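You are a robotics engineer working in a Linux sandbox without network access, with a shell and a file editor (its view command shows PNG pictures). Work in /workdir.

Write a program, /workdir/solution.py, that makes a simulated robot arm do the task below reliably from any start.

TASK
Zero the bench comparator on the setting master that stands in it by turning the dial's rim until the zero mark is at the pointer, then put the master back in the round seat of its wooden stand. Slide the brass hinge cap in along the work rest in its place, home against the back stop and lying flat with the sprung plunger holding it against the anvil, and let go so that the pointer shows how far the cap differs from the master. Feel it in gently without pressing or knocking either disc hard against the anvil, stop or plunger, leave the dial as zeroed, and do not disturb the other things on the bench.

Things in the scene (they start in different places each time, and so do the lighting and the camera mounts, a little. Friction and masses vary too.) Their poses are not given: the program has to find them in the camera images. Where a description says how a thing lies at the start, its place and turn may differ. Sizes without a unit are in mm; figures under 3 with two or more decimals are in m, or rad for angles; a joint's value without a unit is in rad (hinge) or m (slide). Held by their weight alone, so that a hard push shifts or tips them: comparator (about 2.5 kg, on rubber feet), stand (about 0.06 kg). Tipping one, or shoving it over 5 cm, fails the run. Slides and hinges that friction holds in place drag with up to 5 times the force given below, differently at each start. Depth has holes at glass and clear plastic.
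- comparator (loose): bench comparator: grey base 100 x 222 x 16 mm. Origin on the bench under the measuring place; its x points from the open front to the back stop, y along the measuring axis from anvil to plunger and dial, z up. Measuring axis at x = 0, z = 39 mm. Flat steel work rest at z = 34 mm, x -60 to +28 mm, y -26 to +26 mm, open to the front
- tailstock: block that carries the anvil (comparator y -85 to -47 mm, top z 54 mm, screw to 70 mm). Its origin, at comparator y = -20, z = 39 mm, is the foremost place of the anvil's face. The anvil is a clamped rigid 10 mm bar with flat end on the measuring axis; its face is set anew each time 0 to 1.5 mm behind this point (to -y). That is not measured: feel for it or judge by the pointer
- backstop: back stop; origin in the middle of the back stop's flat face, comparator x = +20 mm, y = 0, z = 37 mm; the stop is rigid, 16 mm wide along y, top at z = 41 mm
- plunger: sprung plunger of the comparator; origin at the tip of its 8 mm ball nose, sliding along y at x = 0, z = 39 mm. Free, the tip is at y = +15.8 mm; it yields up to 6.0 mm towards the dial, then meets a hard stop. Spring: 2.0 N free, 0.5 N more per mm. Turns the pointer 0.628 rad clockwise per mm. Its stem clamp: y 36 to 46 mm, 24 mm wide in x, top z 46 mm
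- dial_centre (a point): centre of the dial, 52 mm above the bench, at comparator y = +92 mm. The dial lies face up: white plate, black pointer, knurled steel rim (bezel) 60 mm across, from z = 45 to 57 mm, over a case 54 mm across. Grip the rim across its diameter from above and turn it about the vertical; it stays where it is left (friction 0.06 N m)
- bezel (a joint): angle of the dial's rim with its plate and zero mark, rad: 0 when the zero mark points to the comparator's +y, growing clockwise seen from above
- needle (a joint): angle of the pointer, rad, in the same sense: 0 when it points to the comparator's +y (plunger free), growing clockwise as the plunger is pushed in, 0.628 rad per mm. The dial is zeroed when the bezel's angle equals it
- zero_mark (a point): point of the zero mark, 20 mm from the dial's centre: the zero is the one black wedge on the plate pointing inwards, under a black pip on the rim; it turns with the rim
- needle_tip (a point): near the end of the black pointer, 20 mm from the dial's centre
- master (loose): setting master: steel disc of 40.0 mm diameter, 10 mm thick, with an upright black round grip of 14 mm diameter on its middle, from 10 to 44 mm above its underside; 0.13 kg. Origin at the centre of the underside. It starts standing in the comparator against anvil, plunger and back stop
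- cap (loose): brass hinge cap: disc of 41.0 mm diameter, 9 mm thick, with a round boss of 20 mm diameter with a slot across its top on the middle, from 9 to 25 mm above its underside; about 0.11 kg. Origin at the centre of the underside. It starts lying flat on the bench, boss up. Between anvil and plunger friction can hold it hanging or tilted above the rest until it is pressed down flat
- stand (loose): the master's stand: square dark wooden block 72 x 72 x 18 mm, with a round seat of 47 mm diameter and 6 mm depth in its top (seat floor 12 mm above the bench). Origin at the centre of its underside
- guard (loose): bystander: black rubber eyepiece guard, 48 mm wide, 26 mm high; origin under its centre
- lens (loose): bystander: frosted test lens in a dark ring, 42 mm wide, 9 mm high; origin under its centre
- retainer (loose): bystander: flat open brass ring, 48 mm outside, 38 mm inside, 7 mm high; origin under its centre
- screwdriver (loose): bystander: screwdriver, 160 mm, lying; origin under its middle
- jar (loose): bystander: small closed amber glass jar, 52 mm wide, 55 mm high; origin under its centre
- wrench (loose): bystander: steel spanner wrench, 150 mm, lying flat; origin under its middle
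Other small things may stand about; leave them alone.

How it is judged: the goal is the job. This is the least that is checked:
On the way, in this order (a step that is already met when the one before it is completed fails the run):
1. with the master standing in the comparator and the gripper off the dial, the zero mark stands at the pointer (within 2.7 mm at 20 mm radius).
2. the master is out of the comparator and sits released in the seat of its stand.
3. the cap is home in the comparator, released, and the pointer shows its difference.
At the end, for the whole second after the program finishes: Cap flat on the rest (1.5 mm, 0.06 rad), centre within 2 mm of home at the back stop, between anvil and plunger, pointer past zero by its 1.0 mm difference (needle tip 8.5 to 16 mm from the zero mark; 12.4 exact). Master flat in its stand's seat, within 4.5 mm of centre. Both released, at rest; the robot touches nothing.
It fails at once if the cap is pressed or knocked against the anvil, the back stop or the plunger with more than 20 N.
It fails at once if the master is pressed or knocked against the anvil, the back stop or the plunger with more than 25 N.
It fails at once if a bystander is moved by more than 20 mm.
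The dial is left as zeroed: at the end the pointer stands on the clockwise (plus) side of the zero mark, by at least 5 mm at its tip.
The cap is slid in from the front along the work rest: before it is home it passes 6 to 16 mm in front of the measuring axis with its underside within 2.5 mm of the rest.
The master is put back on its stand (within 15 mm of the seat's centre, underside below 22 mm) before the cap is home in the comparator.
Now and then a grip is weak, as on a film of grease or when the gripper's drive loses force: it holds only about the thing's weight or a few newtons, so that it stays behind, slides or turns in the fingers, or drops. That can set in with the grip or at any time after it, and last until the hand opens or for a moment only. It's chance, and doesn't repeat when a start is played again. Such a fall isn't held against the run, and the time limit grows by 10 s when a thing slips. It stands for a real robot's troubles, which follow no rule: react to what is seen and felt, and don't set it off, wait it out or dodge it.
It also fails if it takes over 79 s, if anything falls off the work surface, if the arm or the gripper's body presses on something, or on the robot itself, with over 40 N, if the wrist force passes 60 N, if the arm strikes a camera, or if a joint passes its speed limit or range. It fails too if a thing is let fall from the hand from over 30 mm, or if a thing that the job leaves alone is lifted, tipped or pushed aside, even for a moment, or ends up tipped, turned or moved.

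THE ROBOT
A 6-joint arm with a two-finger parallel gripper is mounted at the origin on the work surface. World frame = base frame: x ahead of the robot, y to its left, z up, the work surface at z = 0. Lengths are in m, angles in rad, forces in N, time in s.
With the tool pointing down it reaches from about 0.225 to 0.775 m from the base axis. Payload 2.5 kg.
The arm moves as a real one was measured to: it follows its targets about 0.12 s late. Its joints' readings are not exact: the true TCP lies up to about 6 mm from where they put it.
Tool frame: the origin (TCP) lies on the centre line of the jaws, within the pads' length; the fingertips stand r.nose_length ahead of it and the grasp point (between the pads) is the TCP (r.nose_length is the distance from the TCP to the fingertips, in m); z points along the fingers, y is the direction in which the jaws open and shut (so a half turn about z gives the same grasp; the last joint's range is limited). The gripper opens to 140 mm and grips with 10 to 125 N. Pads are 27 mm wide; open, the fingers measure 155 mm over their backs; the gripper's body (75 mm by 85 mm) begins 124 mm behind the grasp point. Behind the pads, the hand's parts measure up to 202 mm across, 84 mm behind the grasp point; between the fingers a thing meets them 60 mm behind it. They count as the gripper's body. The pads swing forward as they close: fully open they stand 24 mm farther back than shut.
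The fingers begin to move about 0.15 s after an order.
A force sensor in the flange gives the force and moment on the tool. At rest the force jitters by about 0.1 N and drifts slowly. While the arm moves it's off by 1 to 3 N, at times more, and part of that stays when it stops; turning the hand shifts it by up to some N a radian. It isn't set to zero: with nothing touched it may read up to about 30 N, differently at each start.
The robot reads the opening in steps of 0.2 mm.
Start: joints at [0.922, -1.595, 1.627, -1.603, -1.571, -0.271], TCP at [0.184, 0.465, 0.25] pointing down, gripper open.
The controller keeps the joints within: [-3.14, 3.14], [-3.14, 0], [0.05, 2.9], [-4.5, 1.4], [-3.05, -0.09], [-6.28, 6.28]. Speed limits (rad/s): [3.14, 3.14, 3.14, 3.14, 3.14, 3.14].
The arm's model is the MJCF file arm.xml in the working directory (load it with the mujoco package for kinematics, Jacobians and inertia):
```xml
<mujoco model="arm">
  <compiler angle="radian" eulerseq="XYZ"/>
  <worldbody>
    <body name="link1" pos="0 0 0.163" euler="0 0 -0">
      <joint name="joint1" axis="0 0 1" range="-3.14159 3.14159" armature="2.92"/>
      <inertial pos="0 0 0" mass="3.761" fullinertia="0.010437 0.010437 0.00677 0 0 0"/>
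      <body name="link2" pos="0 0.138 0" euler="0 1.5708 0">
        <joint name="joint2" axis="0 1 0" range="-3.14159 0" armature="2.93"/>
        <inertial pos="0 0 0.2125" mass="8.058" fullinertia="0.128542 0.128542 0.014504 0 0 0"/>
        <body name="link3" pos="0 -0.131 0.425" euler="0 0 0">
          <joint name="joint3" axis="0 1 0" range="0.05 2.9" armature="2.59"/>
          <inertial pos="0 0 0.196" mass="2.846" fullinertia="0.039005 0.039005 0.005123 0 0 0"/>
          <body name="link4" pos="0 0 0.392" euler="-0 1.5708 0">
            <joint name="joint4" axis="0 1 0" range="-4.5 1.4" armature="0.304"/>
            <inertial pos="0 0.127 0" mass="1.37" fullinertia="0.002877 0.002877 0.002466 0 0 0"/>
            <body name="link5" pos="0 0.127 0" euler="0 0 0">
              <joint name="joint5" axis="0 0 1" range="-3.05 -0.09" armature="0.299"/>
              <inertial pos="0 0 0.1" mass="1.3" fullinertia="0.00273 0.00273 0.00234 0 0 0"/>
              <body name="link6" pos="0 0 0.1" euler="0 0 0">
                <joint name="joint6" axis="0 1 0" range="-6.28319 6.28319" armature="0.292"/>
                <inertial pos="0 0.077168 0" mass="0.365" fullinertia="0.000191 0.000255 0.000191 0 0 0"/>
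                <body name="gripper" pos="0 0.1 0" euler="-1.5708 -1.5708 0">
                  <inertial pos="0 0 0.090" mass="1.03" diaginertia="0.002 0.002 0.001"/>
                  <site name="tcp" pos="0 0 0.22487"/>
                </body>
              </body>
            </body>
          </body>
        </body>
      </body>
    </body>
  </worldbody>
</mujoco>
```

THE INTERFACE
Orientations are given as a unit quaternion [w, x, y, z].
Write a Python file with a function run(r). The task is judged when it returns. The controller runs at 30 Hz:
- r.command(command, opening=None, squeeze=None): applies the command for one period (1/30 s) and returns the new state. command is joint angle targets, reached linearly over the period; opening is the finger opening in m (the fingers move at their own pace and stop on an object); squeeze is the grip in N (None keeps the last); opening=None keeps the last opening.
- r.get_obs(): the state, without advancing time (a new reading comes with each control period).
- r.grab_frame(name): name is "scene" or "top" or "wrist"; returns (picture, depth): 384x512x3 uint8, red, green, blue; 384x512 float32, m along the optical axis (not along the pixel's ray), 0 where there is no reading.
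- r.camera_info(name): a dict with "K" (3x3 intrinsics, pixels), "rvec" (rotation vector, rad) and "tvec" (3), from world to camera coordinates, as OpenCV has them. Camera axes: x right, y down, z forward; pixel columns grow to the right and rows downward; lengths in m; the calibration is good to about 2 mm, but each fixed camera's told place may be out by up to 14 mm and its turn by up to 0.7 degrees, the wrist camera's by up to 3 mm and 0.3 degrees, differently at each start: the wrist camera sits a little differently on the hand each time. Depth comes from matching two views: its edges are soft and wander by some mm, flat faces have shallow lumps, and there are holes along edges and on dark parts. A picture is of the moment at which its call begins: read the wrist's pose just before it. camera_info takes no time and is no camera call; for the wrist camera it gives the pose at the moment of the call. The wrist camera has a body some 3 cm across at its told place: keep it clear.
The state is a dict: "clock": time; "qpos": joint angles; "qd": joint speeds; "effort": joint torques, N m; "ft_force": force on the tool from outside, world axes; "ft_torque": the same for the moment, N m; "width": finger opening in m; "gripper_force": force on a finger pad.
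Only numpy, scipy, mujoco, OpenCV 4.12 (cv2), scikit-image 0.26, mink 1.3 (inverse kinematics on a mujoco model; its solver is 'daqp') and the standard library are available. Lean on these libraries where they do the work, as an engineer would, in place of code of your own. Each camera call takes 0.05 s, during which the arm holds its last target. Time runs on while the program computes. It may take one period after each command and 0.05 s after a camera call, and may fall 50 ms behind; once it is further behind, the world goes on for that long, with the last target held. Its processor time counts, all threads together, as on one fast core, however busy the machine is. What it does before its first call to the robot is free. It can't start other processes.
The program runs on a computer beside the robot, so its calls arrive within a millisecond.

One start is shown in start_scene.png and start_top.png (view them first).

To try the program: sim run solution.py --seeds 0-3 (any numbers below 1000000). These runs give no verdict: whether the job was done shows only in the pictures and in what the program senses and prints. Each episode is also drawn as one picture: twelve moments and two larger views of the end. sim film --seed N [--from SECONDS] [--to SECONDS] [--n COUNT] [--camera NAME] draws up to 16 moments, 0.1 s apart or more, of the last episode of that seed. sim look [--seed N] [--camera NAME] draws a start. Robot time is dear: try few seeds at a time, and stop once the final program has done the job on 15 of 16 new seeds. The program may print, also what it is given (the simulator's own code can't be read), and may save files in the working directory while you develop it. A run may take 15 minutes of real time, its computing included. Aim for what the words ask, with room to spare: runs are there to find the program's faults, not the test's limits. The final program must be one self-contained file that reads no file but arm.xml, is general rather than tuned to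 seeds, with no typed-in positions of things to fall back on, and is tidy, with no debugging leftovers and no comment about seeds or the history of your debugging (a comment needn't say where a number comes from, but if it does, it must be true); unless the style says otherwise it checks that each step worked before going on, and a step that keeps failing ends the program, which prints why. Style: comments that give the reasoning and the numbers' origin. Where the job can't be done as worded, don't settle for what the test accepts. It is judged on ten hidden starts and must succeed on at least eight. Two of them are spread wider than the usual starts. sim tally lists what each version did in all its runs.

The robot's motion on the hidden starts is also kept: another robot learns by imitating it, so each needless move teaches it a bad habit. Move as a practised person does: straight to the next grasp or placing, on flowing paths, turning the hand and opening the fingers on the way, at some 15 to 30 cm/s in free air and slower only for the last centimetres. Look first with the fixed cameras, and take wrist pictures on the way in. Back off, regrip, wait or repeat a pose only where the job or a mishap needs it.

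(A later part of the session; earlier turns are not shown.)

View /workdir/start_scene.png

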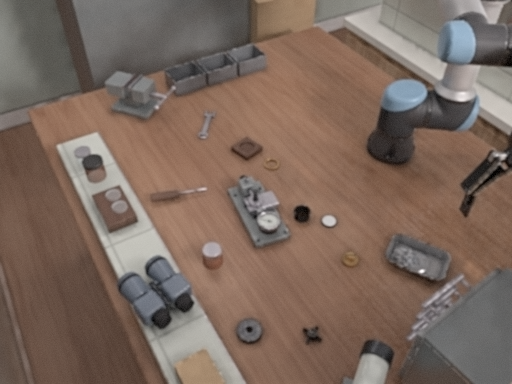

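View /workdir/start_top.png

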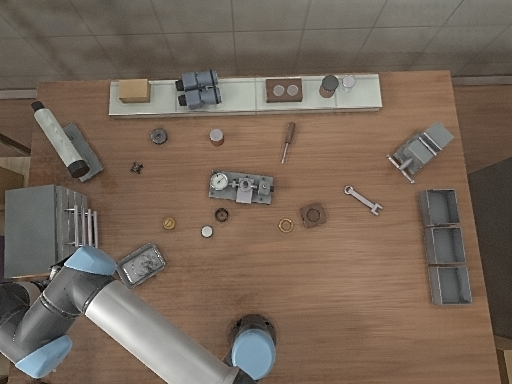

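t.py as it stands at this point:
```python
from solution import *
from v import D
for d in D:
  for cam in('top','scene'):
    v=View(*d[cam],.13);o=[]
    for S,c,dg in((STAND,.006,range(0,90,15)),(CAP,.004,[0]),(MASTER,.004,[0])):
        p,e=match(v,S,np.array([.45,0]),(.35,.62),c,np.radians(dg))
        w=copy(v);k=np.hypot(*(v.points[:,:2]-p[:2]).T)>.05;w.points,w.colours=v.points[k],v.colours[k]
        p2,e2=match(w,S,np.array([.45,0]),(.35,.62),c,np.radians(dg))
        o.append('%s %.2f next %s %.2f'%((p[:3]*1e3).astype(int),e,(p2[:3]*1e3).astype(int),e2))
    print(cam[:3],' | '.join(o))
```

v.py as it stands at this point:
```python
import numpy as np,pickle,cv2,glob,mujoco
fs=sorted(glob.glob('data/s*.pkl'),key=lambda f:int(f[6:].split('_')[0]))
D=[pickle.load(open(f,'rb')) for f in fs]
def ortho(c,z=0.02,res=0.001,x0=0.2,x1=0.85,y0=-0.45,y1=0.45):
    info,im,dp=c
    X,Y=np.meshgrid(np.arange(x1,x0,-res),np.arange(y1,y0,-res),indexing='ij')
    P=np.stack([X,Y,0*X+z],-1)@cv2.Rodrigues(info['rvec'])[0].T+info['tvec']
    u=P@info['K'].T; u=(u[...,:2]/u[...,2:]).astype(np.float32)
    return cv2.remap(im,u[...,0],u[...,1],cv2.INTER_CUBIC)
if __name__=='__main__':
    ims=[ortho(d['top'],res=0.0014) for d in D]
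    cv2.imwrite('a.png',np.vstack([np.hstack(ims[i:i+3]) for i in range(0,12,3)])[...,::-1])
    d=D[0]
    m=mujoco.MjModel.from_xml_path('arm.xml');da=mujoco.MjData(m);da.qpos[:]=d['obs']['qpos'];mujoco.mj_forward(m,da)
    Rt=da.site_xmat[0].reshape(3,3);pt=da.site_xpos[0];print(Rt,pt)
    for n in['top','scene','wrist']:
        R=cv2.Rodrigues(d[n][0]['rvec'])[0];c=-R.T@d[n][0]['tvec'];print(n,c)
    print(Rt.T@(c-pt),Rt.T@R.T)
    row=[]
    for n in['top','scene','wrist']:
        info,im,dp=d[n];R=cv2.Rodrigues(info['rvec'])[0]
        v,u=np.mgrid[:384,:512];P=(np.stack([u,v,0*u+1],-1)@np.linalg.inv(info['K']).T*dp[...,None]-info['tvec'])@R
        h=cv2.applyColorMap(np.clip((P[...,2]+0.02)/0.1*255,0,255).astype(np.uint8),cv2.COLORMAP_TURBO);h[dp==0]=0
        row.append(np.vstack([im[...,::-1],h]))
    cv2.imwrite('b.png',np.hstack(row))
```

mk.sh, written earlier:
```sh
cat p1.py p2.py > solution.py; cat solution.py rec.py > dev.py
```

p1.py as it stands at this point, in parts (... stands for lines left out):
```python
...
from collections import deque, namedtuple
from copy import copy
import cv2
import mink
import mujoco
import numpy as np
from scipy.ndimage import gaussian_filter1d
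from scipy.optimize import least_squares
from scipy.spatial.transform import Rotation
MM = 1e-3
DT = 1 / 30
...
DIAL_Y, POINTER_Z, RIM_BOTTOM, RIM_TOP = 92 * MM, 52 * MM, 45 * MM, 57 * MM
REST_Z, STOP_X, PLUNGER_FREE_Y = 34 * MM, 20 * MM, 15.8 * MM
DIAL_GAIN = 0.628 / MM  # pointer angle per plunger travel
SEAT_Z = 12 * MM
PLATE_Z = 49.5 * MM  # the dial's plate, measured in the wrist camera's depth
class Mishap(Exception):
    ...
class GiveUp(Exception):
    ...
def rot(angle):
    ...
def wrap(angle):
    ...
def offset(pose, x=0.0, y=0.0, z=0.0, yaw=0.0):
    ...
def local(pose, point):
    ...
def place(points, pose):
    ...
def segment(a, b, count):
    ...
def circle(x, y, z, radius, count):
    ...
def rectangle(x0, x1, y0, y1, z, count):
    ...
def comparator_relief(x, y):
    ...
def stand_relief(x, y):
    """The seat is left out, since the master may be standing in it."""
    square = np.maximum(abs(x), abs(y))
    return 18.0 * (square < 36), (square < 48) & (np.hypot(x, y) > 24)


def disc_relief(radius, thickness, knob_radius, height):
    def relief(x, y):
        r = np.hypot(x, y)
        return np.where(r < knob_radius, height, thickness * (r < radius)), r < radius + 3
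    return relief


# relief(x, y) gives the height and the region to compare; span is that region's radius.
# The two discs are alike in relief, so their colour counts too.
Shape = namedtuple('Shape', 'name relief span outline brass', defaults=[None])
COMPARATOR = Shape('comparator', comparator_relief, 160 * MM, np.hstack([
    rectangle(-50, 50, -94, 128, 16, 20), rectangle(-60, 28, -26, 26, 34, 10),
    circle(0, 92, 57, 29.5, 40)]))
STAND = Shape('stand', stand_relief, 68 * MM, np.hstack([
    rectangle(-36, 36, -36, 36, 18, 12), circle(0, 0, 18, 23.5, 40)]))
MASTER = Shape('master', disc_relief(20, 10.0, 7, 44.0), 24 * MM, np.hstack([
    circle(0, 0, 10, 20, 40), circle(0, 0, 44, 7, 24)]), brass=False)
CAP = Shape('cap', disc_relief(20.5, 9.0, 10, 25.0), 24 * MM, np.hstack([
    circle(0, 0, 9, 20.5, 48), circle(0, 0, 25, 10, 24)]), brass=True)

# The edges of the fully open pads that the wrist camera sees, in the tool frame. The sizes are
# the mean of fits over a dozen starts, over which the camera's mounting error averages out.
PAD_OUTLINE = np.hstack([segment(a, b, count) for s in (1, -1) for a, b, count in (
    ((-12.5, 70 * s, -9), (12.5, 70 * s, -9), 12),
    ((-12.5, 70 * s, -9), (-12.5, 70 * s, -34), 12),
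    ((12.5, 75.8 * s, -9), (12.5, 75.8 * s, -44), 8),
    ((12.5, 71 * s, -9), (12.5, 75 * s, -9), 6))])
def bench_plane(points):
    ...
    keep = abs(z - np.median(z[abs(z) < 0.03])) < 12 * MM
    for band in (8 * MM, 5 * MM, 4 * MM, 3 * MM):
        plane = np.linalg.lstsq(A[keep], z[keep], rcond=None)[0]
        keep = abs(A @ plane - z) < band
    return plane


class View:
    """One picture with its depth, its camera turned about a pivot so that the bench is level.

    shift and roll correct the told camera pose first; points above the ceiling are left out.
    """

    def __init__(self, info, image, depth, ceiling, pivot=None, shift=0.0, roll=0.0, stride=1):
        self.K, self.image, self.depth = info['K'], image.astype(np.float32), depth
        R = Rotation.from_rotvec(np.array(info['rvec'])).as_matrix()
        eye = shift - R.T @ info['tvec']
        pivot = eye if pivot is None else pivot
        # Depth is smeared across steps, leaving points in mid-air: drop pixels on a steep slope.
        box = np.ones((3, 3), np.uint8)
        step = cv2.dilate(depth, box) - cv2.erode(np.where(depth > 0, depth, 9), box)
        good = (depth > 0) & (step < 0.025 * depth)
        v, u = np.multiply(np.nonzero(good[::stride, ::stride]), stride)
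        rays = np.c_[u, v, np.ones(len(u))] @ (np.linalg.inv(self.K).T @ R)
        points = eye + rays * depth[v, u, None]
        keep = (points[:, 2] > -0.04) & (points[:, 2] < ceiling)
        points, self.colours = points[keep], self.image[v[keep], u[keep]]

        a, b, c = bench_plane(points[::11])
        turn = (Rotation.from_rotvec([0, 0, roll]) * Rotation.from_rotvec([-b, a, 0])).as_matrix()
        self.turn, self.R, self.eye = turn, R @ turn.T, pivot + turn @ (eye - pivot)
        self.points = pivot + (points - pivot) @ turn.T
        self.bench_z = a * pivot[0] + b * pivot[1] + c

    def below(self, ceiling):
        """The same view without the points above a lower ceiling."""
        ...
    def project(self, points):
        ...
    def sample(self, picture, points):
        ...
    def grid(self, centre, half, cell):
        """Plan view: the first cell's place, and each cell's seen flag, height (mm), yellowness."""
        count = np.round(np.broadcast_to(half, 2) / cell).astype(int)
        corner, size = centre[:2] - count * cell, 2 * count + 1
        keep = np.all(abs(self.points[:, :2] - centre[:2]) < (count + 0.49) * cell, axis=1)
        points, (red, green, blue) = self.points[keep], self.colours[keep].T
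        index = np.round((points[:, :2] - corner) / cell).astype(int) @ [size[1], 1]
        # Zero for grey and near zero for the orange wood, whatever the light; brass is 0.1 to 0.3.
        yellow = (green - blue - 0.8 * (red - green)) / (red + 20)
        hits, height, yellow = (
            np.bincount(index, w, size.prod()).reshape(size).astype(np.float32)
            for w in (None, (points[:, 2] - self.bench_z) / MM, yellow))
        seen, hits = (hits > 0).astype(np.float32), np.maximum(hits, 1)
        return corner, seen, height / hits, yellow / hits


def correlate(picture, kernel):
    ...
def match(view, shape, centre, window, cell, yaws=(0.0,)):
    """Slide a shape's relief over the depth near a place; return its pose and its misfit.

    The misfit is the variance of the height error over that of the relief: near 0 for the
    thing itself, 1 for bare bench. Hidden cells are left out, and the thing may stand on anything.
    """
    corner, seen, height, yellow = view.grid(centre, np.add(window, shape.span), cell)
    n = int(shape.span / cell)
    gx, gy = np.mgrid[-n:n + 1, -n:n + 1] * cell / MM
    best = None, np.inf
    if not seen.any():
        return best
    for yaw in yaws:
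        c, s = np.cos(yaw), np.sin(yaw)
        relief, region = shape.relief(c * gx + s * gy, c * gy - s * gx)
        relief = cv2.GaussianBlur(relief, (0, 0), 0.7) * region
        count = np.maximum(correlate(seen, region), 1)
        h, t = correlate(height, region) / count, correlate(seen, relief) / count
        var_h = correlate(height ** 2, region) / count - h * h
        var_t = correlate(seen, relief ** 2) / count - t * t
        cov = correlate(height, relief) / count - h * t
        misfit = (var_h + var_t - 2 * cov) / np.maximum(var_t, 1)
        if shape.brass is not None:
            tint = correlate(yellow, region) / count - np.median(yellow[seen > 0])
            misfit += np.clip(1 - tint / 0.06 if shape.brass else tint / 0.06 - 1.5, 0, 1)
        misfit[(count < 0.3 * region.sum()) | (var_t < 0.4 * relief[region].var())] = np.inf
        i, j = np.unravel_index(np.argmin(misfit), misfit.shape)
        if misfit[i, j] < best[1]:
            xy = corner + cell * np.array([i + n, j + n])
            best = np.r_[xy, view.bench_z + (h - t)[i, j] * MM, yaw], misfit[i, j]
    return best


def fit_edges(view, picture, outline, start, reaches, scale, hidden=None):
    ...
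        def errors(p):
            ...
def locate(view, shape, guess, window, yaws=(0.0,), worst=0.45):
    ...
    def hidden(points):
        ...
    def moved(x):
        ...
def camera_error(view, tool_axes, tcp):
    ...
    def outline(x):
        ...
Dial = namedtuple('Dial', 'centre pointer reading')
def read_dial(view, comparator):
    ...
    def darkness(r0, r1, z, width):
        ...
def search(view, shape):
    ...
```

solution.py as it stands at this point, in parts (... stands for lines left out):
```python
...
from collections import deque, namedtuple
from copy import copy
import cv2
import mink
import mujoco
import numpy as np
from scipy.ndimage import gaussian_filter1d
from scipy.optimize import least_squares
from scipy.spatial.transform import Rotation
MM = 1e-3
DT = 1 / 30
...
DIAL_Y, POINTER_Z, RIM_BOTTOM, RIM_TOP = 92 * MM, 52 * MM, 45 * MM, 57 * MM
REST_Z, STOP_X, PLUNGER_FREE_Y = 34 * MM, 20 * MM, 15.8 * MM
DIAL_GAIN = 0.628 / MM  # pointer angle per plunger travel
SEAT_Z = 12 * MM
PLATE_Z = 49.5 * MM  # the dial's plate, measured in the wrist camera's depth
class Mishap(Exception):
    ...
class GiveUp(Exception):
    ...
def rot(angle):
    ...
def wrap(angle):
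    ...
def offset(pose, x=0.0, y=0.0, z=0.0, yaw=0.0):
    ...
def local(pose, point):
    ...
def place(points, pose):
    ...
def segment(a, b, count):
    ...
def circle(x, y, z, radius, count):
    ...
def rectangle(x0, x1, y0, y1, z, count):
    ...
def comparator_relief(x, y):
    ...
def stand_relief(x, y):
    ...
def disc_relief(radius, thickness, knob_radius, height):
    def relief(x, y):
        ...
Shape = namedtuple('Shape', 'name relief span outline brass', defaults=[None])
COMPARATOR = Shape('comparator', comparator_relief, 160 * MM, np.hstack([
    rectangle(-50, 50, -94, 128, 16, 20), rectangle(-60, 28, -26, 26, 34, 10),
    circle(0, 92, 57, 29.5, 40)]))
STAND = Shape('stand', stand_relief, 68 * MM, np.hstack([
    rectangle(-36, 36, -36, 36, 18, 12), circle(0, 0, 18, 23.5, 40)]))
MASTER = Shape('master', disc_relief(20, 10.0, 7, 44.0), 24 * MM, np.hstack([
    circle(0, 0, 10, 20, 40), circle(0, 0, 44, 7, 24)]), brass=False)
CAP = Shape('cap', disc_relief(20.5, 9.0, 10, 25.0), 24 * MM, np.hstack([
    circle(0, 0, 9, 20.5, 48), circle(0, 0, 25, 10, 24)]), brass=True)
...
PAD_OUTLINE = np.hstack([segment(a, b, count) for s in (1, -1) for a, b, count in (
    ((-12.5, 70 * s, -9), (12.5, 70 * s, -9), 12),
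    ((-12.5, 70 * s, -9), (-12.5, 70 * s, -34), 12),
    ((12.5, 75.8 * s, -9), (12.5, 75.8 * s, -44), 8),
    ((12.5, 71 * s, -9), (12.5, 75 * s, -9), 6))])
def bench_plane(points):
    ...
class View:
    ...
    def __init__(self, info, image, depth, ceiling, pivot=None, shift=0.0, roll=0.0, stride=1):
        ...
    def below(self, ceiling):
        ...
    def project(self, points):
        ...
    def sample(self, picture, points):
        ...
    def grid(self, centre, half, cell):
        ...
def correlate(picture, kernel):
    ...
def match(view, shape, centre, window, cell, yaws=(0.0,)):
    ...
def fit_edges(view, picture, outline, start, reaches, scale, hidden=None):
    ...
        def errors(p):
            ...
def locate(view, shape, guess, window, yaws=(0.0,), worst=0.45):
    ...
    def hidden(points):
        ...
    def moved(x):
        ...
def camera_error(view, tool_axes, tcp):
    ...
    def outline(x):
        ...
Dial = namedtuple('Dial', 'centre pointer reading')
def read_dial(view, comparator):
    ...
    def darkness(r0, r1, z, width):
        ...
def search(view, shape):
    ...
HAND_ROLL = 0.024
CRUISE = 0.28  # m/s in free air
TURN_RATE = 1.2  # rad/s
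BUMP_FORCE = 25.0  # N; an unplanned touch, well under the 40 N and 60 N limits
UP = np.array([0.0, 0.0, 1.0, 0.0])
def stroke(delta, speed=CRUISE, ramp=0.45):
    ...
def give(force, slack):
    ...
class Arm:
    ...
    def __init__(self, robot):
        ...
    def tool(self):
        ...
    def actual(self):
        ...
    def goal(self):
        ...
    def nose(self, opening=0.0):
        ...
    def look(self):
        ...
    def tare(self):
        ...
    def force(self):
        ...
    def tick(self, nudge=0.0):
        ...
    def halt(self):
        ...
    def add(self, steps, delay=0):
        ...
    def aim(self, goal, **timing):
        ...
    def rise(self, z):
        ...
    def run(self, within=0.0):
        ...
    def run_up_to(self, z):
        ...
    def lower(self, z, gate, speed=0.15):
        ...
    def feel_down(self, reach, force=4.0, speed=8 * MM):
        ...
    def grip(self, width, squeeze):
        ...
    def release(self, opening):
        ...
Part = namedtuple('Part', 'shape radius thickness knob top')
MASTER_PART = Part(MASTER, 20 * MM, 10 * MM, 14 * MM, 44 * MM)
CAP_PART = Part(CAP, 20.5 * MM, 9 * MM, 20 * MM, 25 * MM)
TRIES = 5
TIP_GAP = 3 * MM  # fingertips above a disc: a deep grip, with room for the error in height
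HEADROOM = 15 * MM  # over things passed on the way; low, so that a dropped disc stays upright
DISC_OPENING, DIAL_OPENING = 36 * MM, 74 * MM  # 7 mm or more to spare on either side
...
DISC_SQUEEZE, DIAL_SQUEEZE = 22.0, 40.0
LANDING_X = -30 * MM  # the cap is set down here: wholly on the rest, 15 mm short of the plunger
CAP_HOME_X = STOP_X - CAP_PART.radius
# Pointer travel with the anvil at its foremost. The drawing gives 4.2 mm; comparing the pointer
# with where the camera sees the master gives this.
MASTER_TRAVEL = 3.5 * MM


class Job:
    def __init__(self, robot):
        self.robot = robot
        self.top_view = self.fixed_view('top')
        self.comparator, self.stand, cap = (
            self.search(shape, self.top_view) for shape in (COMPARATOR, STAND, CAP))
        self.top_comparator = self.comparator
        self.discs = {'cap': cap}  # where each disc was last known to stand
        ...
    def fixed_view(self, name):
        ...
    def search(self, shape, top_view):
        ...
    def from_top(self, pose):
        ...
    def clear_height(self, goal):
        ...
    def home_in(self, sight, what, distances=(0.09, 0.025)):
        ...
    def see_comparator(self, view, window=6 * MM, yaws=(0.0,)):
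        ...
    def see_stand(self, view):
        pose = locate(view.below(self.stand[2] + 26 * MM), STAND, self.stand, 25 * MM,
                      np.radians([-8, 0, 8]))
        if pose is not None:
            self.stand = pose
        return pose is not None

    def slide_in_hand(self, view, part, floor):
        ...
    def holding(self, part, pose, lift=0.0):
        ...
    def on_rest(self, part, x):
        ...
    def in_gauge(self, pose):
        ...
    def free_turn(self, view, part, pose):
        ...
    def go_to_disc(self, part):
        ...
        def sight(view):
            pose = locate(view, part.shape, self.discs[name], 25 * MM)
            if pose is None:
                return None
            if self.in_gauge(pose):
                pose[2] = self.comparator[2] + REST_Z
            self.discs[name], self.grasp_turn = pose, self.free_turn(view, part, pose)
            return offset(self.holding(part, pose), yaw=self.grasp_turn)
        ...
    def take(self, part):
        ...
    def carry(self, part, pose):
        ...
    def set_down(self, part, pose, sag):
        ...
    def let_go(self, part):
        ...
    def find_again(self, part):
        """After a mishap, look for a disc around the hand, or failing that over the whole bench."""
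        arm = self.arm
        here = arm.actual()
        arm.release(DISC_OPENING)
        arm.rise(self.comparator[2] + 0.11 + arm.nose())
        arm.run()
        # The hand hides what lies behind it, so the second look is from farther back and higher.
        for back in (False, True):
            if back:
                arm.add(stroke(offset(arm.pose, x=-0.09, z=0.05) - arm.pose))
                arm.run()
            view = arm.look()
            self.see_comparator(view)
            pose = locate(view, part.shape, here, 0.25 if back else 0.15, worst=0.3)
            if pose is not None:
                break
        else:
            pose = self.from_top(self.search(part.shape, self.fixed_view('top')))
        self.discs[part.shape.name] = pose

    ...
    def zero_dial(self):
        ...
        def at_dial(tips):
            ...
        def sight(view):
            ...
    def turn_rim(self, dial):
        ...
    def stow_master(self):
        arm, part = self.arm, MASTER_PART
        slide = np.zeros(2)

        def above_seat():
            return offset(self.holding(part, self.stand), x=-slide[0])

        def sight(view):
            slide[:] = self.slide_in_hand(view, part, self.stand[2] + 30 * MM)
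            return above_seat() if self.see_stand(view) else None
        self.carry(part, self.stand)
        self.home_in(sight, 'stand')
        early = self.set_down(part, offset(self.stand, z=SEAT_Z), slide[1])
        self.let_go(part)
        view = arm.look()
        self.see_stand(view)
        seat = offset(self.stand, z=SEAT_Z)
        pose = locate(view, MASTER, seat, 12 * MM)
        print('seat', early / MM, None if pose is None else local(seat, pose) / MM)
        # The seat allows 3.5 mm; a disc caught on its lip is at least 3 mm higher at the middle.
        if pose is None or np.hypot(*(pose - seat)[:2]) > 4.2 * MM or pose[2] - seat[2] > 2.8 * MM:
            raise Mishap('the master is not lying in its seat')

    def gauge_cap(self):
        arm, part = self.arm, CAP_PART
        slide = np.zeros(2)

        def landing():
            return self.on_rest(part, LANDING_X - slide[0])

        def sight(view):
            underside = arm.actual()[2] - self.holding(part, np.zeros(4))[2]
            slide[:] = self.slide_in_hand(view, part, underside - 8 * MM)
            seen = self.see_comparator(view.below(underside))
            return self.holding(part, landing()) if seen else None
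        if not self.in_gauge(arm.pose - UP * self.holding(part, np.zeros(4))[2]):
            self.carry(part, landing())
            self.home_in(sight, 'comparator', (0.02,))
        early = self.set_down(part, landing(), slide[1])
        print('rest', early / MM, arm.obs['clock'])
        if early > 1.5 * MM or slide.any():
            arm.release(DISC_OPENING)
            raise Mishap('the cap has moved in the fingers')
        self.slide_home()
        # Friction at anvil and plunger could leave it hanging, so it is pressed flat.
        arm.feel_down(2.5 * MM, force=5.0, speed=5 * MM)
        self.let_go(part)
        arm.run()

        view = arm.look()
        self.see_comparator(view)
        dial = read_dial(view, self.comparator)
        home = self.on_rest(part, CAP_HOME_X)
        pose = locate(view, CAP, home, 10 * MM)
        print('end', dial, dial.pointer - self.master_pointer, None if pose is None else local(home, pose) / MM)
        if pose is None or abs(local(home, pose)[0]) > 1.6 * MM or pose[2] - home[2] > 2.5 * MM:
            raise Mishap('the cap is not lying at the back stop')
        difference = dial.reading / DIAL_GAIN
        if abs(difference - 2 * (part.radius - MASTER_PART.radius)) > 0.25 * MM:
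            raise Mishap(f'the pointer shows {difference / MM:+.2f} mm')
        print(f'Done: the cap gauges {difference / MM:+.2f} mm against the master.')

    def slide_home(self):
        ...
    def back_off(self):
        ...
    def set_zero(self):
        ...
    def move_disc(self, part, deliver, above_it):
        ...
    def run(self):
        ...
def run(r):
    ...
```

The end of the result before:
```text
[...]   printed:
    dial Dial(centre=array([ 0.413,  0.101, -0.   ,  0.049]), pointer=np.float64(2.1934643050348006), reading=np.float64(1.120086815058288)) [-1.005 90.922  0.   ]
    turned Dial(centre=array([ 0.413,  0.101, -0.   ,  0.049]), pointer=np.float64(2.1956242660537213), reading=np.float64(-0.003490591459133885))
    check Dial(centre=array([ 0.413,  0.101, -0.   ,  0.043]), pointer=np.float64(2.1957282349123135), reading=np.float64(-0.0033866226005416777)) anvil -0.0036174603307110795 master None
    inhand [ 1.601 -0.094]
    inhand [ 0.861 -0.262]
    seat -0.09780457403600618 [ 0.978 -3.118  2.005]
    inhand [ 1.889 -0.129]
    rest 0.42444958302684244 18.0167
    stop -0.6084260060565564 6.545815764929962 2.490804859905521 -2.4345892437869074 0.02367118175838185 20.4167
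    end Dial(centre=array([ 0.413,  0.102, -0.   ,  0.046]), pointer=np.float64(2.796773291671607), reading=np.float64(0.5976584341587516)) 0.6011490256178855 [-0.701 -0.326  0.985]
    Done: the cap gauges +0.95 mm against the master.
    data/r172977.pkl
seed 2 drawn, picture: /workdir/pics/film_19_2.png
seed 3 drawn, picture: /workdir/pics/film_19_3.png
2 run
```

```bash
cd /workdir; cat > off.py <<'E'
from solution import *
import pickle,fit,sys
np.set_printoptions(suppress=True,precision=2,linewidth=200)
m=mujoco.MjModel.from_xml_path('arm.xml');da=mujoco.MjData(m)
def tool(q):
    da.qpos[:]=q;mujoco.mj_forward(m,da);return da.site_xmat[0].reshape(3,3).copy(),da.site_xpos[0].copy()
def views(n):
    G=pickle.load(open('data/r%s.pkl'%n,'rb'));F=[f for f in G['frames'] if f[0]=='wrist']
    R,p=tool(F[0][1]['qpos']);e=camera_error(View(*F[0][2:],.1,p),R,p);V=[]
    for f in F:
        R,p=tool(f[1]['qpos']);v=View(*f[2:],p[2]-.019+.024*(f[1]['width']/.14)**2.4,p,R@e,.024,2);v.t=f[1]['clock'];v.p=p;v.w=f[1]['width'];V.append(v)
    return V,View(*G['frames'][0][2:],.13)
def draw(v,P,s=6):
    w=copy(v);w.image=v.image.astype(np.uint8);return fit.draw(w,P,[],s)
E
cat > t.py <<'E'
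from off import *
ims=[]
for n in(168789,173052,172977):
    V,T=views(n);S=search(T,STAND);k=0
    for v in V[1:]:
        if np.hypot(*(v.p-S[:3])[:2])<.17:
            p=locate(v.below(.026),STAND,S,.03,np.radians([-8,0,8]));print(n,v.t,p/MM if p is not None else None,v.p/MM)
            if p is None:continue
            S=p;O=place(STAND.outline,S)
            if v.w>.03:
                print(match(v,MASTER,S,.012,.002));M=locate(v,MASTER,S,.012,worst=2);print('M',M/MM);O=np.hstack([O,place(MASTER.outline,M)])
            ims.append(draw(v,O))
cv2.imwrite('a.png',fit.tile(ims,3))
E
python t.py
```

View /workdir/a.png

```text
168789 9.4833 [ 506.76 -343.01   -1.27 1285.33] [ 520.36 -232.09  116.35]
168789 9.7667 [ 506.55 -343.16   -1.27 1260.12] [ 513.05 -294.26  116.36]
168789 11.6833 [ 507.04 -343.74   -1.17 1275.  ] [ 506.47 -343.06   63.68]
(array([ 0.51, -0.34,  0.01,  0.  ]), np.float32(0.7426677))
M [ 505.47 -343.66    9.15 1275.96]
173052 9.3 [ 586.92 -258.83   -1.44 1460.19] [ 586.16 -145.65  112.69]
173052 9.5833 [ 587.04 -258.14   -1.45 1478.89] [ 586.01 -208.67  112.75]
173052 11.8 [ 587.26 -256.17   -1.4  1432.  ] [ 587.16 -258.27   83.86]
(array([ 0.59, -0.26,  0.01,  0.  ]), np.float32(0.13510938))
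M [ 586.94 -258.49   11.65 1433.32]
172977 9.2167 [641.12 207.58  -0.46 207.94] [554.12 136.52 104.49]
172977 9.5 [641.08 207.51  -0.5  199.85] [602.5  176.03 104.41]
172977 11.65 [640.09 210.52  -0.5  200.69] [641.33 207.55  84.84]
(array([0.64, 0.21, 0.01, 0.  ]), np.float32(0.12065847))
M [641.77 207.6   13.54 201.34]
```

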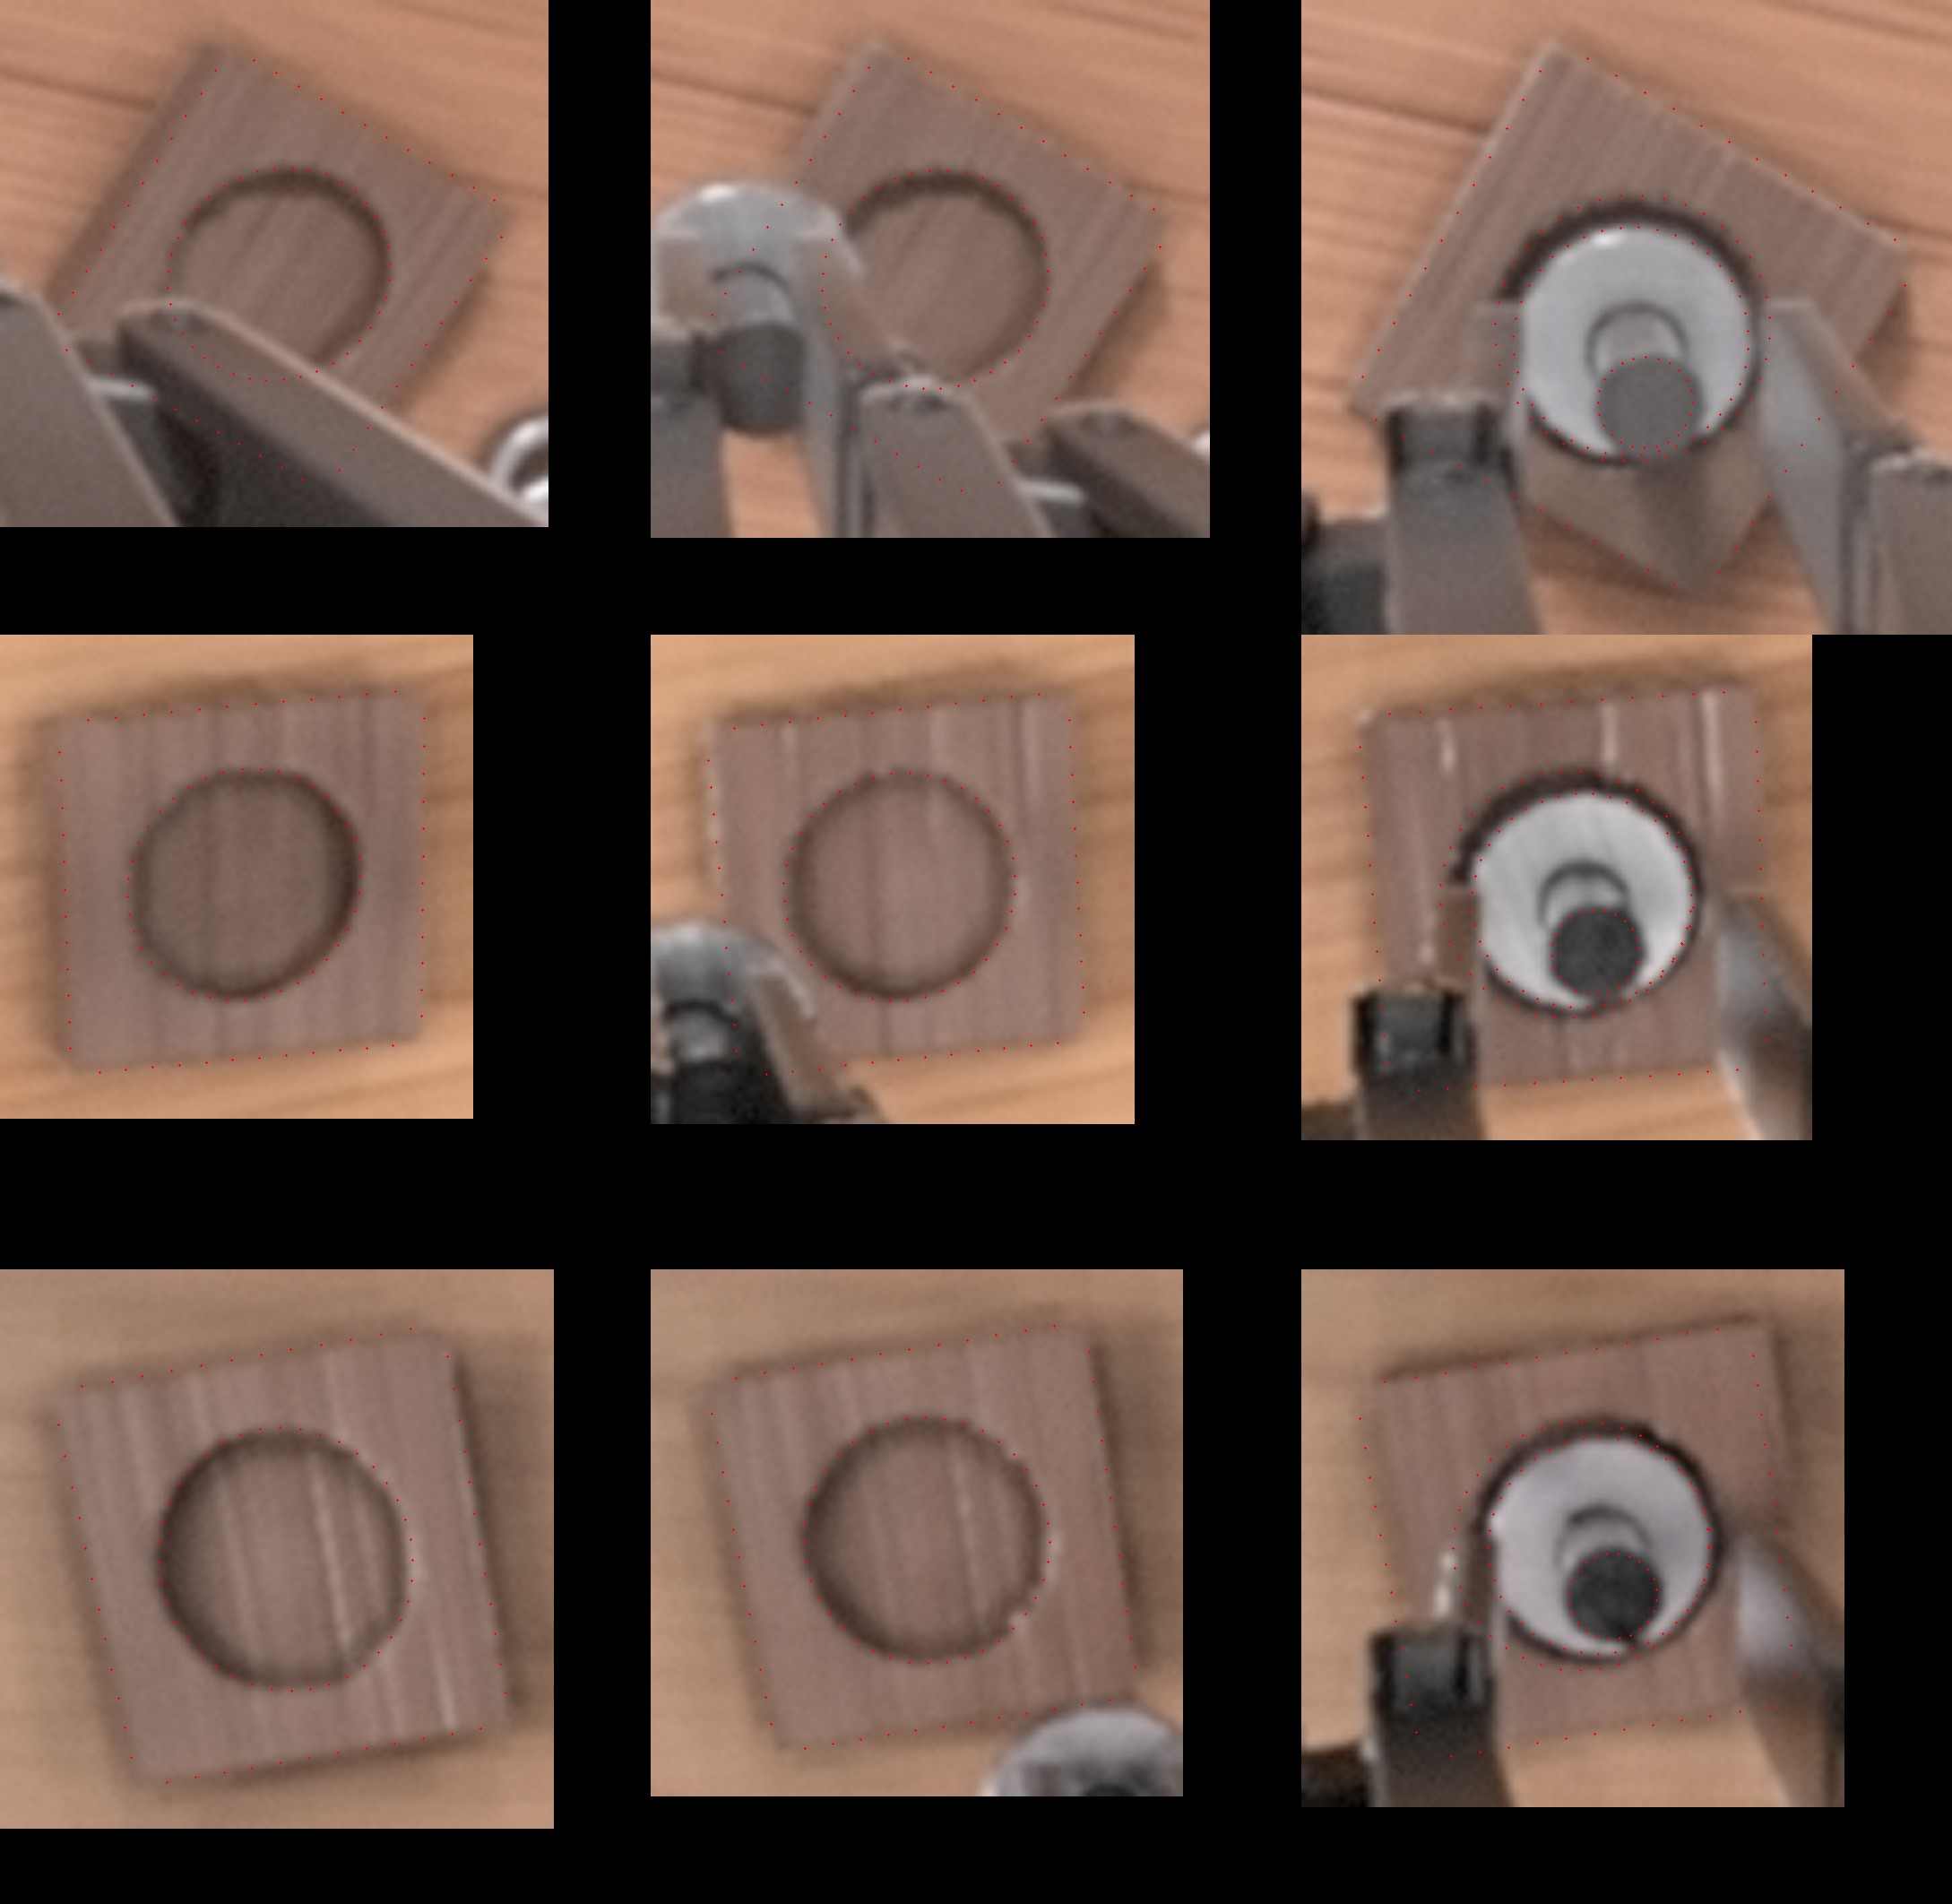

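```bash
cd /workdir; cat > ed.py <<'E'
class Ed:
    def __init__(s,f):s.f=f;s.s=open(f).read()
    def __call__(s,a,b):
        assert s.s.count(a)==1,(s.s.count(a),a)
        s.s=s.s.replace(a,b);open(s.f,'w').write(s.s)
E
python - <<'E'
from ed import Ed
r=Ed('p1.py')
r('''    """The seat is left out, since the master may be standing in it."""
''','')
r("return 18.0 * (square < 36), (square < 48) & (np.hypot(x, y) > 24)","return 18.0 * (square < 36) - 6.0 * (np.hypot(x, y) < 23.5), square < 48")
r("The two discs are alike in relief, so their colour counts too.\nShape = namedtuple('Shape', 'name relief span outline brass', defaults=[None])",
"""Small things are alike in relief, so off_colour(yellow, warm) adds a penalty from 0 to 1 for the
# wrong colour: yellow is the excess over the bench's, warm the share of the bench's.
Shape = namedtuple('Shape', 'name relief span outline off_colour', defaults=[None])""")
r("circle(0, 0, 18, 23.5, 40)]))","circle(0, 0, 18, 23.5, 40)]),\n    lambda yellow, warm: 3 * (0.65 - warm))")
r(", brass=False)",", lambda yellow, warm: 2 * (warm - 0.7))")
r(", brass=True)",", lambda yellow, warm: 1 - yellow / 0.06)")
r("each cell's seen flag, height (mm), yellowness.","each cell's seen flag, height (mm) and colour.")
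r('''        hits, height, yellow = (''','''        warm = (red - blue) / (red + 20)  # zero for grey
        hits, height, yellow, warm = (''')
r("/ MM, yellow))","/ MM, yellow, warm))")
r("height / hits, yellow / hits","height / hits, yellow / hits, warm / hits")
r("corner, seen, height, yellow = view","corner, seen, height, yellow, warm = view")
r('''        if shape.brass is not None:
            tint = correlate(yellow, region) / count - np.median(yellow[seen > 0])
            misfit += np.clip(1 - tint / 0.06 if shape.brass else tint / 0.06 - 1.5, 0, 1)
''','''        if shape.off_colour:
            misfit += np.clip(shape.off_colour(
                correlate(yellow, region) / count - view.bench_yellow,
                correlate(warm, region) / count / view.bench_warm), 0, 1)
''')
r('''        points, (red, green, blue) = self.points[keep], self.colours[keep].T
''','''        points = self.points[keep]
''')
r('''        # Zero for grey and near zero for the orange wood, whatever the light; brass is 0.1 to 0.3.
        yellow = (green - blue - 0.8 * (red - green)) / (red + 20)
        warm = (red - blue) / (red + 20)  # zero for grey
''','')
r("/ MM, yellow, warm))","/ MM, *tints(self.colours[keep])))")
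r('''class View:''','''def tints(colours):
    """Two measures that hardly depend on brightness and are zero for grey: yellowness, which the
    orange bench lacks and brass has, and warmth, which wood and brass both have."""
    red, green, blue = colours.T
    return (green - blue - 0.8 * (red - green)) / (red + 20), (red - blue) / (red + 20)


class View:''')
r('''pivot[1] + c
''','''pivot[1] + c
        on_bench = abs(self.points[::11, 2] - self.bench_z) < 4 * MM
        self.bench_yellow, self.bench_warm = np.median(tints(self.colours[::11][on_bench]), axis=1)
''')
r=Ed('p2.py')
r('''        self.see_stand(view)
        seat''','''        seat''')
r('''        pose = locate(view, MASTER, seat, 12 * MM)
''','''        pose = locate_disc(view, part, seat, 12 * MM)
''')
r("pose = locate(view, CAP, home, 10 * MM)","pose = locate_disc(view, part, home, 10 * MM)")
r("pose = locate(view, part.shape, self.discs[name], 25 * MM)","pose = locate_disc(view, part, self.discs[name], 25 * MM)")
r("pose = locate(view, part.shape, here, 0.25 if back else 0.15, worst=0.3)","pose = locate_disc(view, part, here, 0.25 if back else 0.15, worst=0.35)")
r('''class Job:
''','''def locate_disc(view, part, guess, window, worst=0.45):
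    """Like locate, but off the bench the height is taken from the flat of the disc alone,
    clear of the smeared depth at its rim and knob."""
    pose = locate(view, part.shape, guess, window, worst=worst)
    if pose is not None and pose[2] != view.bench_z:
        distance = np.hypot(*(view.points[:, :2] - pose[:2]).T)
        flat = (distance > part.knob / 2 + 3 * MM) & (distance < part.radius - 2 * MM)
        if flat.any():
            pose[2] = np.median(view.points[flat, 2]) - part.thickness
    return pose


class Job:
''')
r('''        pose = locate(view.below(self.stand[2] + 26 * MM), STAND, self.stand, 25 * MM,''','''        pose = locate(view.below(self.stand[2] + 26 * MM), STAND, self.stand, 25 * MM,''')
E
sh mk.sh; cat > t.py <<'E'
from solution import *
from v import D
for d in D:
  for cam in('top','scene'):
    v=View(*d[cam],.13);o=[]
    for S,c,dg in((STAND,.006,range(0,90,15)),(CAP,.004,[0]),(MASTER,.004,[0])):
        p,e=match(v,S,np.array([.45,0]),(.35,.62),c,np.radians(dg))
        r=np.hypot(*(v.points[:,:2]-p[:2]).T);y,wm=np.mean(tints(v.colours[r<S.span*.85]),1)
        w=copy(v);k=r>.07;w.points,w.colours=v.points[k],v.colours[k]
        p2,e2=match(w,S,np.array([.45,0]),(.35,.62),c,np.radians(dg))
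        o.append('%s %.2f (y%.2f w%.2f) next %.2f'%((p[:2]*1e3).astype(int),e,y-v.bench_yellow,wm/v.bench_warm,e2))
    print(cam[:3],' | '.join(o))
E
python t.py; sim run dev.py --seeds 4-11 | grep -v 'drawn\|printed' | sed 's/Dial(centre=array([^)]*), //; s/np.float64//g; s/\(\.[0-9][0-9][0-9]\)[0-9]*/\1/g; s/(forces smoothed.*limit)//'
```

```text
top [ 504 -342] 0.25 (y-0.01 w0.87) next 0.58 | [578 339] 0.22 (y0.09 w1.18) next 0.62 | [570  87] 0.18 (y0.06 w-0.03) next 0.62
sce [ 510 -354] 0.26 (y-0.01 w0.91) next 0.59 | [594 323] 0.20 (y0.09 w1.10) next 0.86 | [578  79] 0.26 (y0.05 w0.00) next 0.42
top [408 299] 0.26 (y-0.02 w0.85) next 0.54 | [ 406 -356] 0.13 (y0.13 w1.06) next 0.84 | [ 638 -152] 0.13 (y0.03 w-0.01) next 0.50
sce [384 287] 0.32 (y-0.02 w0.94) next 0.55 | [ 382 -360] 0.49 (y0.07 w1.12) next 0.97 | [ 618 -156] 0.54 (y0.01 w0.05) next 0.63
top [654 209] 0.26 (y-0.03 w0.92) next 0.52 | [ 490 -260] 0.22 (y0.11 w1.22) next 1.19 | [426   8] 0.13 (y-0.01 w0.04) next 0.52
sce [642 209] 0.18 (y-0.03 w0.94) next 0.55 | [ 486 -256] 0.31 (y0.07 w1.20) next 1.13 | [418  12] 0.27 (y-0.01 w0.11) next 0.49
top [594 323] 0.23 (y-0.02 w0.84) next 0.60 | [ 446 -312] 0.15 (y0.12 w1.20) next 0.93 | [526  36] 0.31 (y-0.01 w-0.02) next 0.58
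sce [594 323] 0.19 (y-0.02 w0.90) next 0.57 | [ 454 -316] 0.39 (y0.07 w1.22) next 1.10 | [530  32] 0.14 (y-0.02 w0.14) next 0.54
top [ 576 -306] 0.24 (y-0.02 w0.95) next 0.73 | [650 176] 0.22 (y0.13 w1.18) next 1.23 | [526 111] 0.12 (y-0.03 w-0.04) next 0.48
sce [ 582 -306] 0.24 (y-0.02 w0.99) next 0.50 | [653 180] 0.15 (y0.09 w1.20) next 1.19 | [530 111] 0.19 (y-0.03 w0.02) next 0.60
top [ 594 -264] 0.31 (y-0.04 w0.89) next 0.52 | [506 244] 0.21 (y0.09 w1.05) next 1.05 | [618  44] 0.21 (y0.01 w-0.00) next 0.50
sce [ 582 -258] 0.32 (y-0.03 w0.92) next 0.51 | [494 244] 0.14 (y0.07 w1.10) next 0.85 | [602  44] 0.29 (y0.01 w0.07) next 0.54
top [ 444 -366] 0.19 (y-0.02 w0.90) next 0.60 | [450 184] 0.19 (y0.09 w1.05) next 1.26 | [574  44] 0.23 (y-0.03 w0.10) next 0.65
sce [ 462 -378] 0.27 (y-0.03 w0.96) next 0.52 | [462 180] 0.25 (y0.07 w1.10) next 1.28 | [586  40] 0.25 (y-0.03 w0.16) next 0.61
top [ 438 -384] 0.22 (y-0.03 w1.07) next 0.56 | [474 436] 0.18 (y0.14 w1.15) next 0.75 | [554 -95] 0.16 (y0.04 w0.02) next 0.45
sce [ 438 -372] 0.41 (y-0.03 w1.06) next 0.55 | [482 440] 0.22 (y0.12 w1.17) next 0.81 | [554 -87] 0.40 (y0.03 w0.12) next 0.53
top [408 275] 0.27 (y-0.03 w0.91) next 0.52 | [ 398 -368] 0.14 (y0.13 w1.18) next 0.93 | [510  12] 0.23 (y0.01 w-0.06) next 0.67
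sce [408 281] 0.29 (y-0.03 w1.00) next 0.50 | [ 398 -364] 0.29 (y0.07 w1.18) next 1.05 | [510  24] 0.20 (y0.00 w-0.00) next 0.58
top [624 203] 0.31 (y-0.04 w0.91) next 0.54 | [ 374 -432] 0.16 (y0.12 w1.16) next 1.14 | [486  36] 0.28 (y0.03 w0.01) next 0.40
sce [594 191] 0.29 (y-0.04 w0.94) next 0.52 | [ 350 -448] 0.59 (y0.06 w1.19) next 0.66 | [462  20] 0.25 (y0.02 w0.00) next 0.55
top [ 462 -306] 0.24 (y-0.03 w0.87) next 0.56 | [422 376] 0.19 (y0.11 w1.06) next 0.79 | [494  32] 0.31 (y0.02 w0.03) next 0.43
sce [ 468 -318] 0.28 (y-0.03 w0.91) next 0.44 | [422 368] 0.19 (y0.09 w1.09) next 0.98 | [498  20] 0.33 (y0.01 w0.05) next 0.60
top [ 570 -198] 0.21 (y-0.03 w0.91) next 0.55 | [546 296] 0.19 (y0.12 w1.13) next 0.76 | [498  12] 0.29 (y0.01 w0.03) next 0.46
sce [ 558 -186] 0.34 (y-0.03 w0.98) next 0.52 | [538 312] 0.16 (y0.10 w1.15) next 0.78 | [486  20] 0.31 (y0.01 w0.09) next 0.46
seed 4: ran (23.32 s, 0.12 s of it while the program computed)
  peaks : {'wrist_N': 9.16, 'joint_speed': 0.37}
    dial pointer=(1.729), reading=(0.595)) [-0.484 90.973  0.   ]
    turned pointer=(1.738), reading=(0.001))
    check pointer=(1.721), reading=(0.002)) anvil -0.758 master None
    inhand [ 1.321 -0.184]
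    inhand [ 1.29  -0.302]
    seat -0.184 [ 0.308 -0.449  0.026]
    inhand [ 0.762 -0.505]
    rest 0.238 18.6
    stop -0.306 5.596 1.393 -4.305 2.790e-13 20.933
    end pointer=(2.327), reading=(0.608)) 0.589 [ 0.98  -0.68   0.309]
    Done: the cap gauges +0.97 mm against the master.
    data/r174498.pkl
seed 5: ran (22.99 s, 0.12 s of it while the program computed)
  peaks : {'wrist_N': 9.03, 'joint_speed': 0.44}
    dial pointer=(2.237), reading=(1.172)) [-0.505 90.901  0.   ]
    turned pointer=(2.253), reading=(0.028))
    check pointer=(2.235), reading=(0.001)) anvil 0.059 master [ 1.037 -0.049 35.061]
    inhand [ 0.248 -0.547]
    inhand [ 0.304 -0.633]
    seat -0.119 [-0.053 -0.118  0.052]
    inhand [-0.152 -0.333]
    rest 0.274 18.041
    stop -1.675 5.941 2.152 0.303 0.050 20.741
    end pointer=(2.835), reading=(0.601)) 0.582 [ 0.85  -0.154  0.487]
    Done: the cap gauges +0.96 mm against the master.
    data/r174516.pkl
seed 6: ran (22.47 s, 0.2 s of it while the program computed)
  peaks : {'wrist_N': 8.12, 'joint_speed': 0.27}
    dial pointer=(1.390), reading=(0.273)) [-0.387 90.824  0.   ]
    turned pointer=(1.382), reading=(-0.004))
    check pointer=(1.388), reading=(0.001)) anvil -1.288 master None
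    inhand [ 2.598 -0.315]
    inhand [ 2.493 -0.134]
    seat -0.034 [ 1.048 -0.259 -0.074]
    inhand [ 0.68  -0.421]
    rest 0.287 17.708
    stop -0.699 5.549 1.370 -3.559 -1.589e-13 20.141
    end pointer=(1.986), reading=(0.633)) 0.603 [-1.002 -0.874  0.535]
    Done: the cap gauges +1.01 mm against the master.
    data/r174593.pkl
seed 7: ran (25.88 s, 0.12 s of it while the program computed)
  peaks : {'wrist_N': 9.13, 'joint_speed': 0.38}
    dial pointer=(2.009), reading=(1.031)) [-0.377 90.646  0.   ]
    turned pointer=(1.998), reading=(-0.000))
    check pointer=(2.020), reading=(0.013)) anvil -0.282 master None
    inhand [ 1.011 -0.039]
    inhand [1.073 0.087]
    seat -0.027 [ 0.023 -0.206 -0.176]
    inhand [0.705 0.136]
    rest 0.256 20.7
    stop -2.196 6.133 2.401 -3.409 9.082e-15 23.5
    end pointer=(2.606), reading=(0.607)) 0.607 [ 1.529 -0.217  0.679]
    Done: the cap gauges +0.97 mm against the master.
    data/r174635.pkl
seed 8: ran (26.45 s, 0.07 s of it while the program computed)
  peaks : {'wrist_N': 14.53, 'joint_speed': 0.34}
    dial pointer=(1.497), reading=(0.423)) [-1.15  91.535  0.   ]
    turned pointer=(1.497), reading=(0.014))
    check pointer=(1.485), reading=(-0.015)) anvil -1.135 master None
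    inhand [ 1.515 -0.551]
    inhand [ 1.558 -0.027]
    seat -0.107 [ 0.371 -0.6   -0.092]
    inhand [ 2.718 -0.566]
    rest 0.420 18.15
    Moving the cap: the cap has moved in the fingers. 18.416
    rest 0.025 21.5
    stop -1.629 6.305 2.232 -4.972 1.135 24.2
    end pointer=(2.089), reading=(0.614)) 0.591 [-0.345 -0.884  0.639]
    Done: the cap gauges +0.98 mm against the master.
    data/r175333.pkl
seed 9: ran (23.07 s, 0.11 s of it while the program computed)
  peaks : {'wrist_N': 19.58, 'joint_speed': 0.35}
    dial pointer=(1.640), reading=(0.471)) [-2.096 91.854  0.   ]
    turned pointer=(1.656), reading=(0.042))
    check pointer=(1.643), reading=(0.029)) anvil -0.882 master None
    inhand [ 0.835 -0.17 ]
    inhand [ 0.647 -0.05 ]
    seat -0.103 [ 0.133 -0.072 -0.15 ]
    inhand [1.759 0.029]
    rest 0.420 18.425
    stop 0.116 6.271 2.028 -4.462 1.019e-13 20.658
    end pointer=(2.241), reading=(0.635)) 0.584 [-0.226 -0.179  0.505]
    Done: the cap gauges +1.01 mm against the master.
    data/r175296.pkl
seed 10: ran (22.29 s, 0.12 s of it while the program computed)
  peaks : {'wrist_N': 10.64, 'joint_speed': 0.37}
    dial pointer=(1.823), reading=(0.706)) [-0.685 91.136  0.   ]
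    turned pointer=(1.832), reading=(-2.744e-05))
    check pointer=(1.807), reading=(-0.016)) anvil -0.621 master None
    inhand [ 1.926 -0.368]
    inhand [ 1.821 -0.153]
    seat -0.072 [-0.186 -0.415  0.215]
    inhand [ 1.31  -0.595]
    rest 0.238 17.6
    stop -0.459 6.327 2.450 -3.468 -4.578e-15 19.966
    end pointer=(2.420), reading=(0.605)) 0.587 [ 0.23  -1.293  0.543]
    Done: the cap gauges +0.96 mm against the master.
    data/r175247.pkl
seed 11: ran (30.01 s, 0.12 s of it while the program computed)
  peaks : {'wrist_N': 15.82, 'joint_speed': 0.44}
    dial pointer=(2.147), reading=(1.161)) [-1.462 91.756  0.   ]
    turned pointer=(2.145), reading=(-0.019))
    Zeroing: the pointer cannot be seen.
    dial pointer=(2.162), reading=(-0.010)) [-0.742 90.451  0.   ]
    turned pointer=(2.166), reading=(-0.006))
    check pointer=(2.145), reading=(-0.001)) anvil -0.084 master [ 0.146 -0.103 35.271]
    inhand [ 1.295 -0.099]
    inhand [1.208 0.014]
    seat -0.123 [ 0.336 -0.344 -0.157]
    inhand [ 2.471 -0.329]
    rest 0.237 24.825
    stop 0.778 7.063 3.161 0.650 1.723 27.791
    end pointer=(2.739), reading=(0.610)) 0.573 [ 0.161 -0.505  0.475]
    Done: the cap gauges +0.97 mm against the master.
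    data/r175591.pkl
8 run
```

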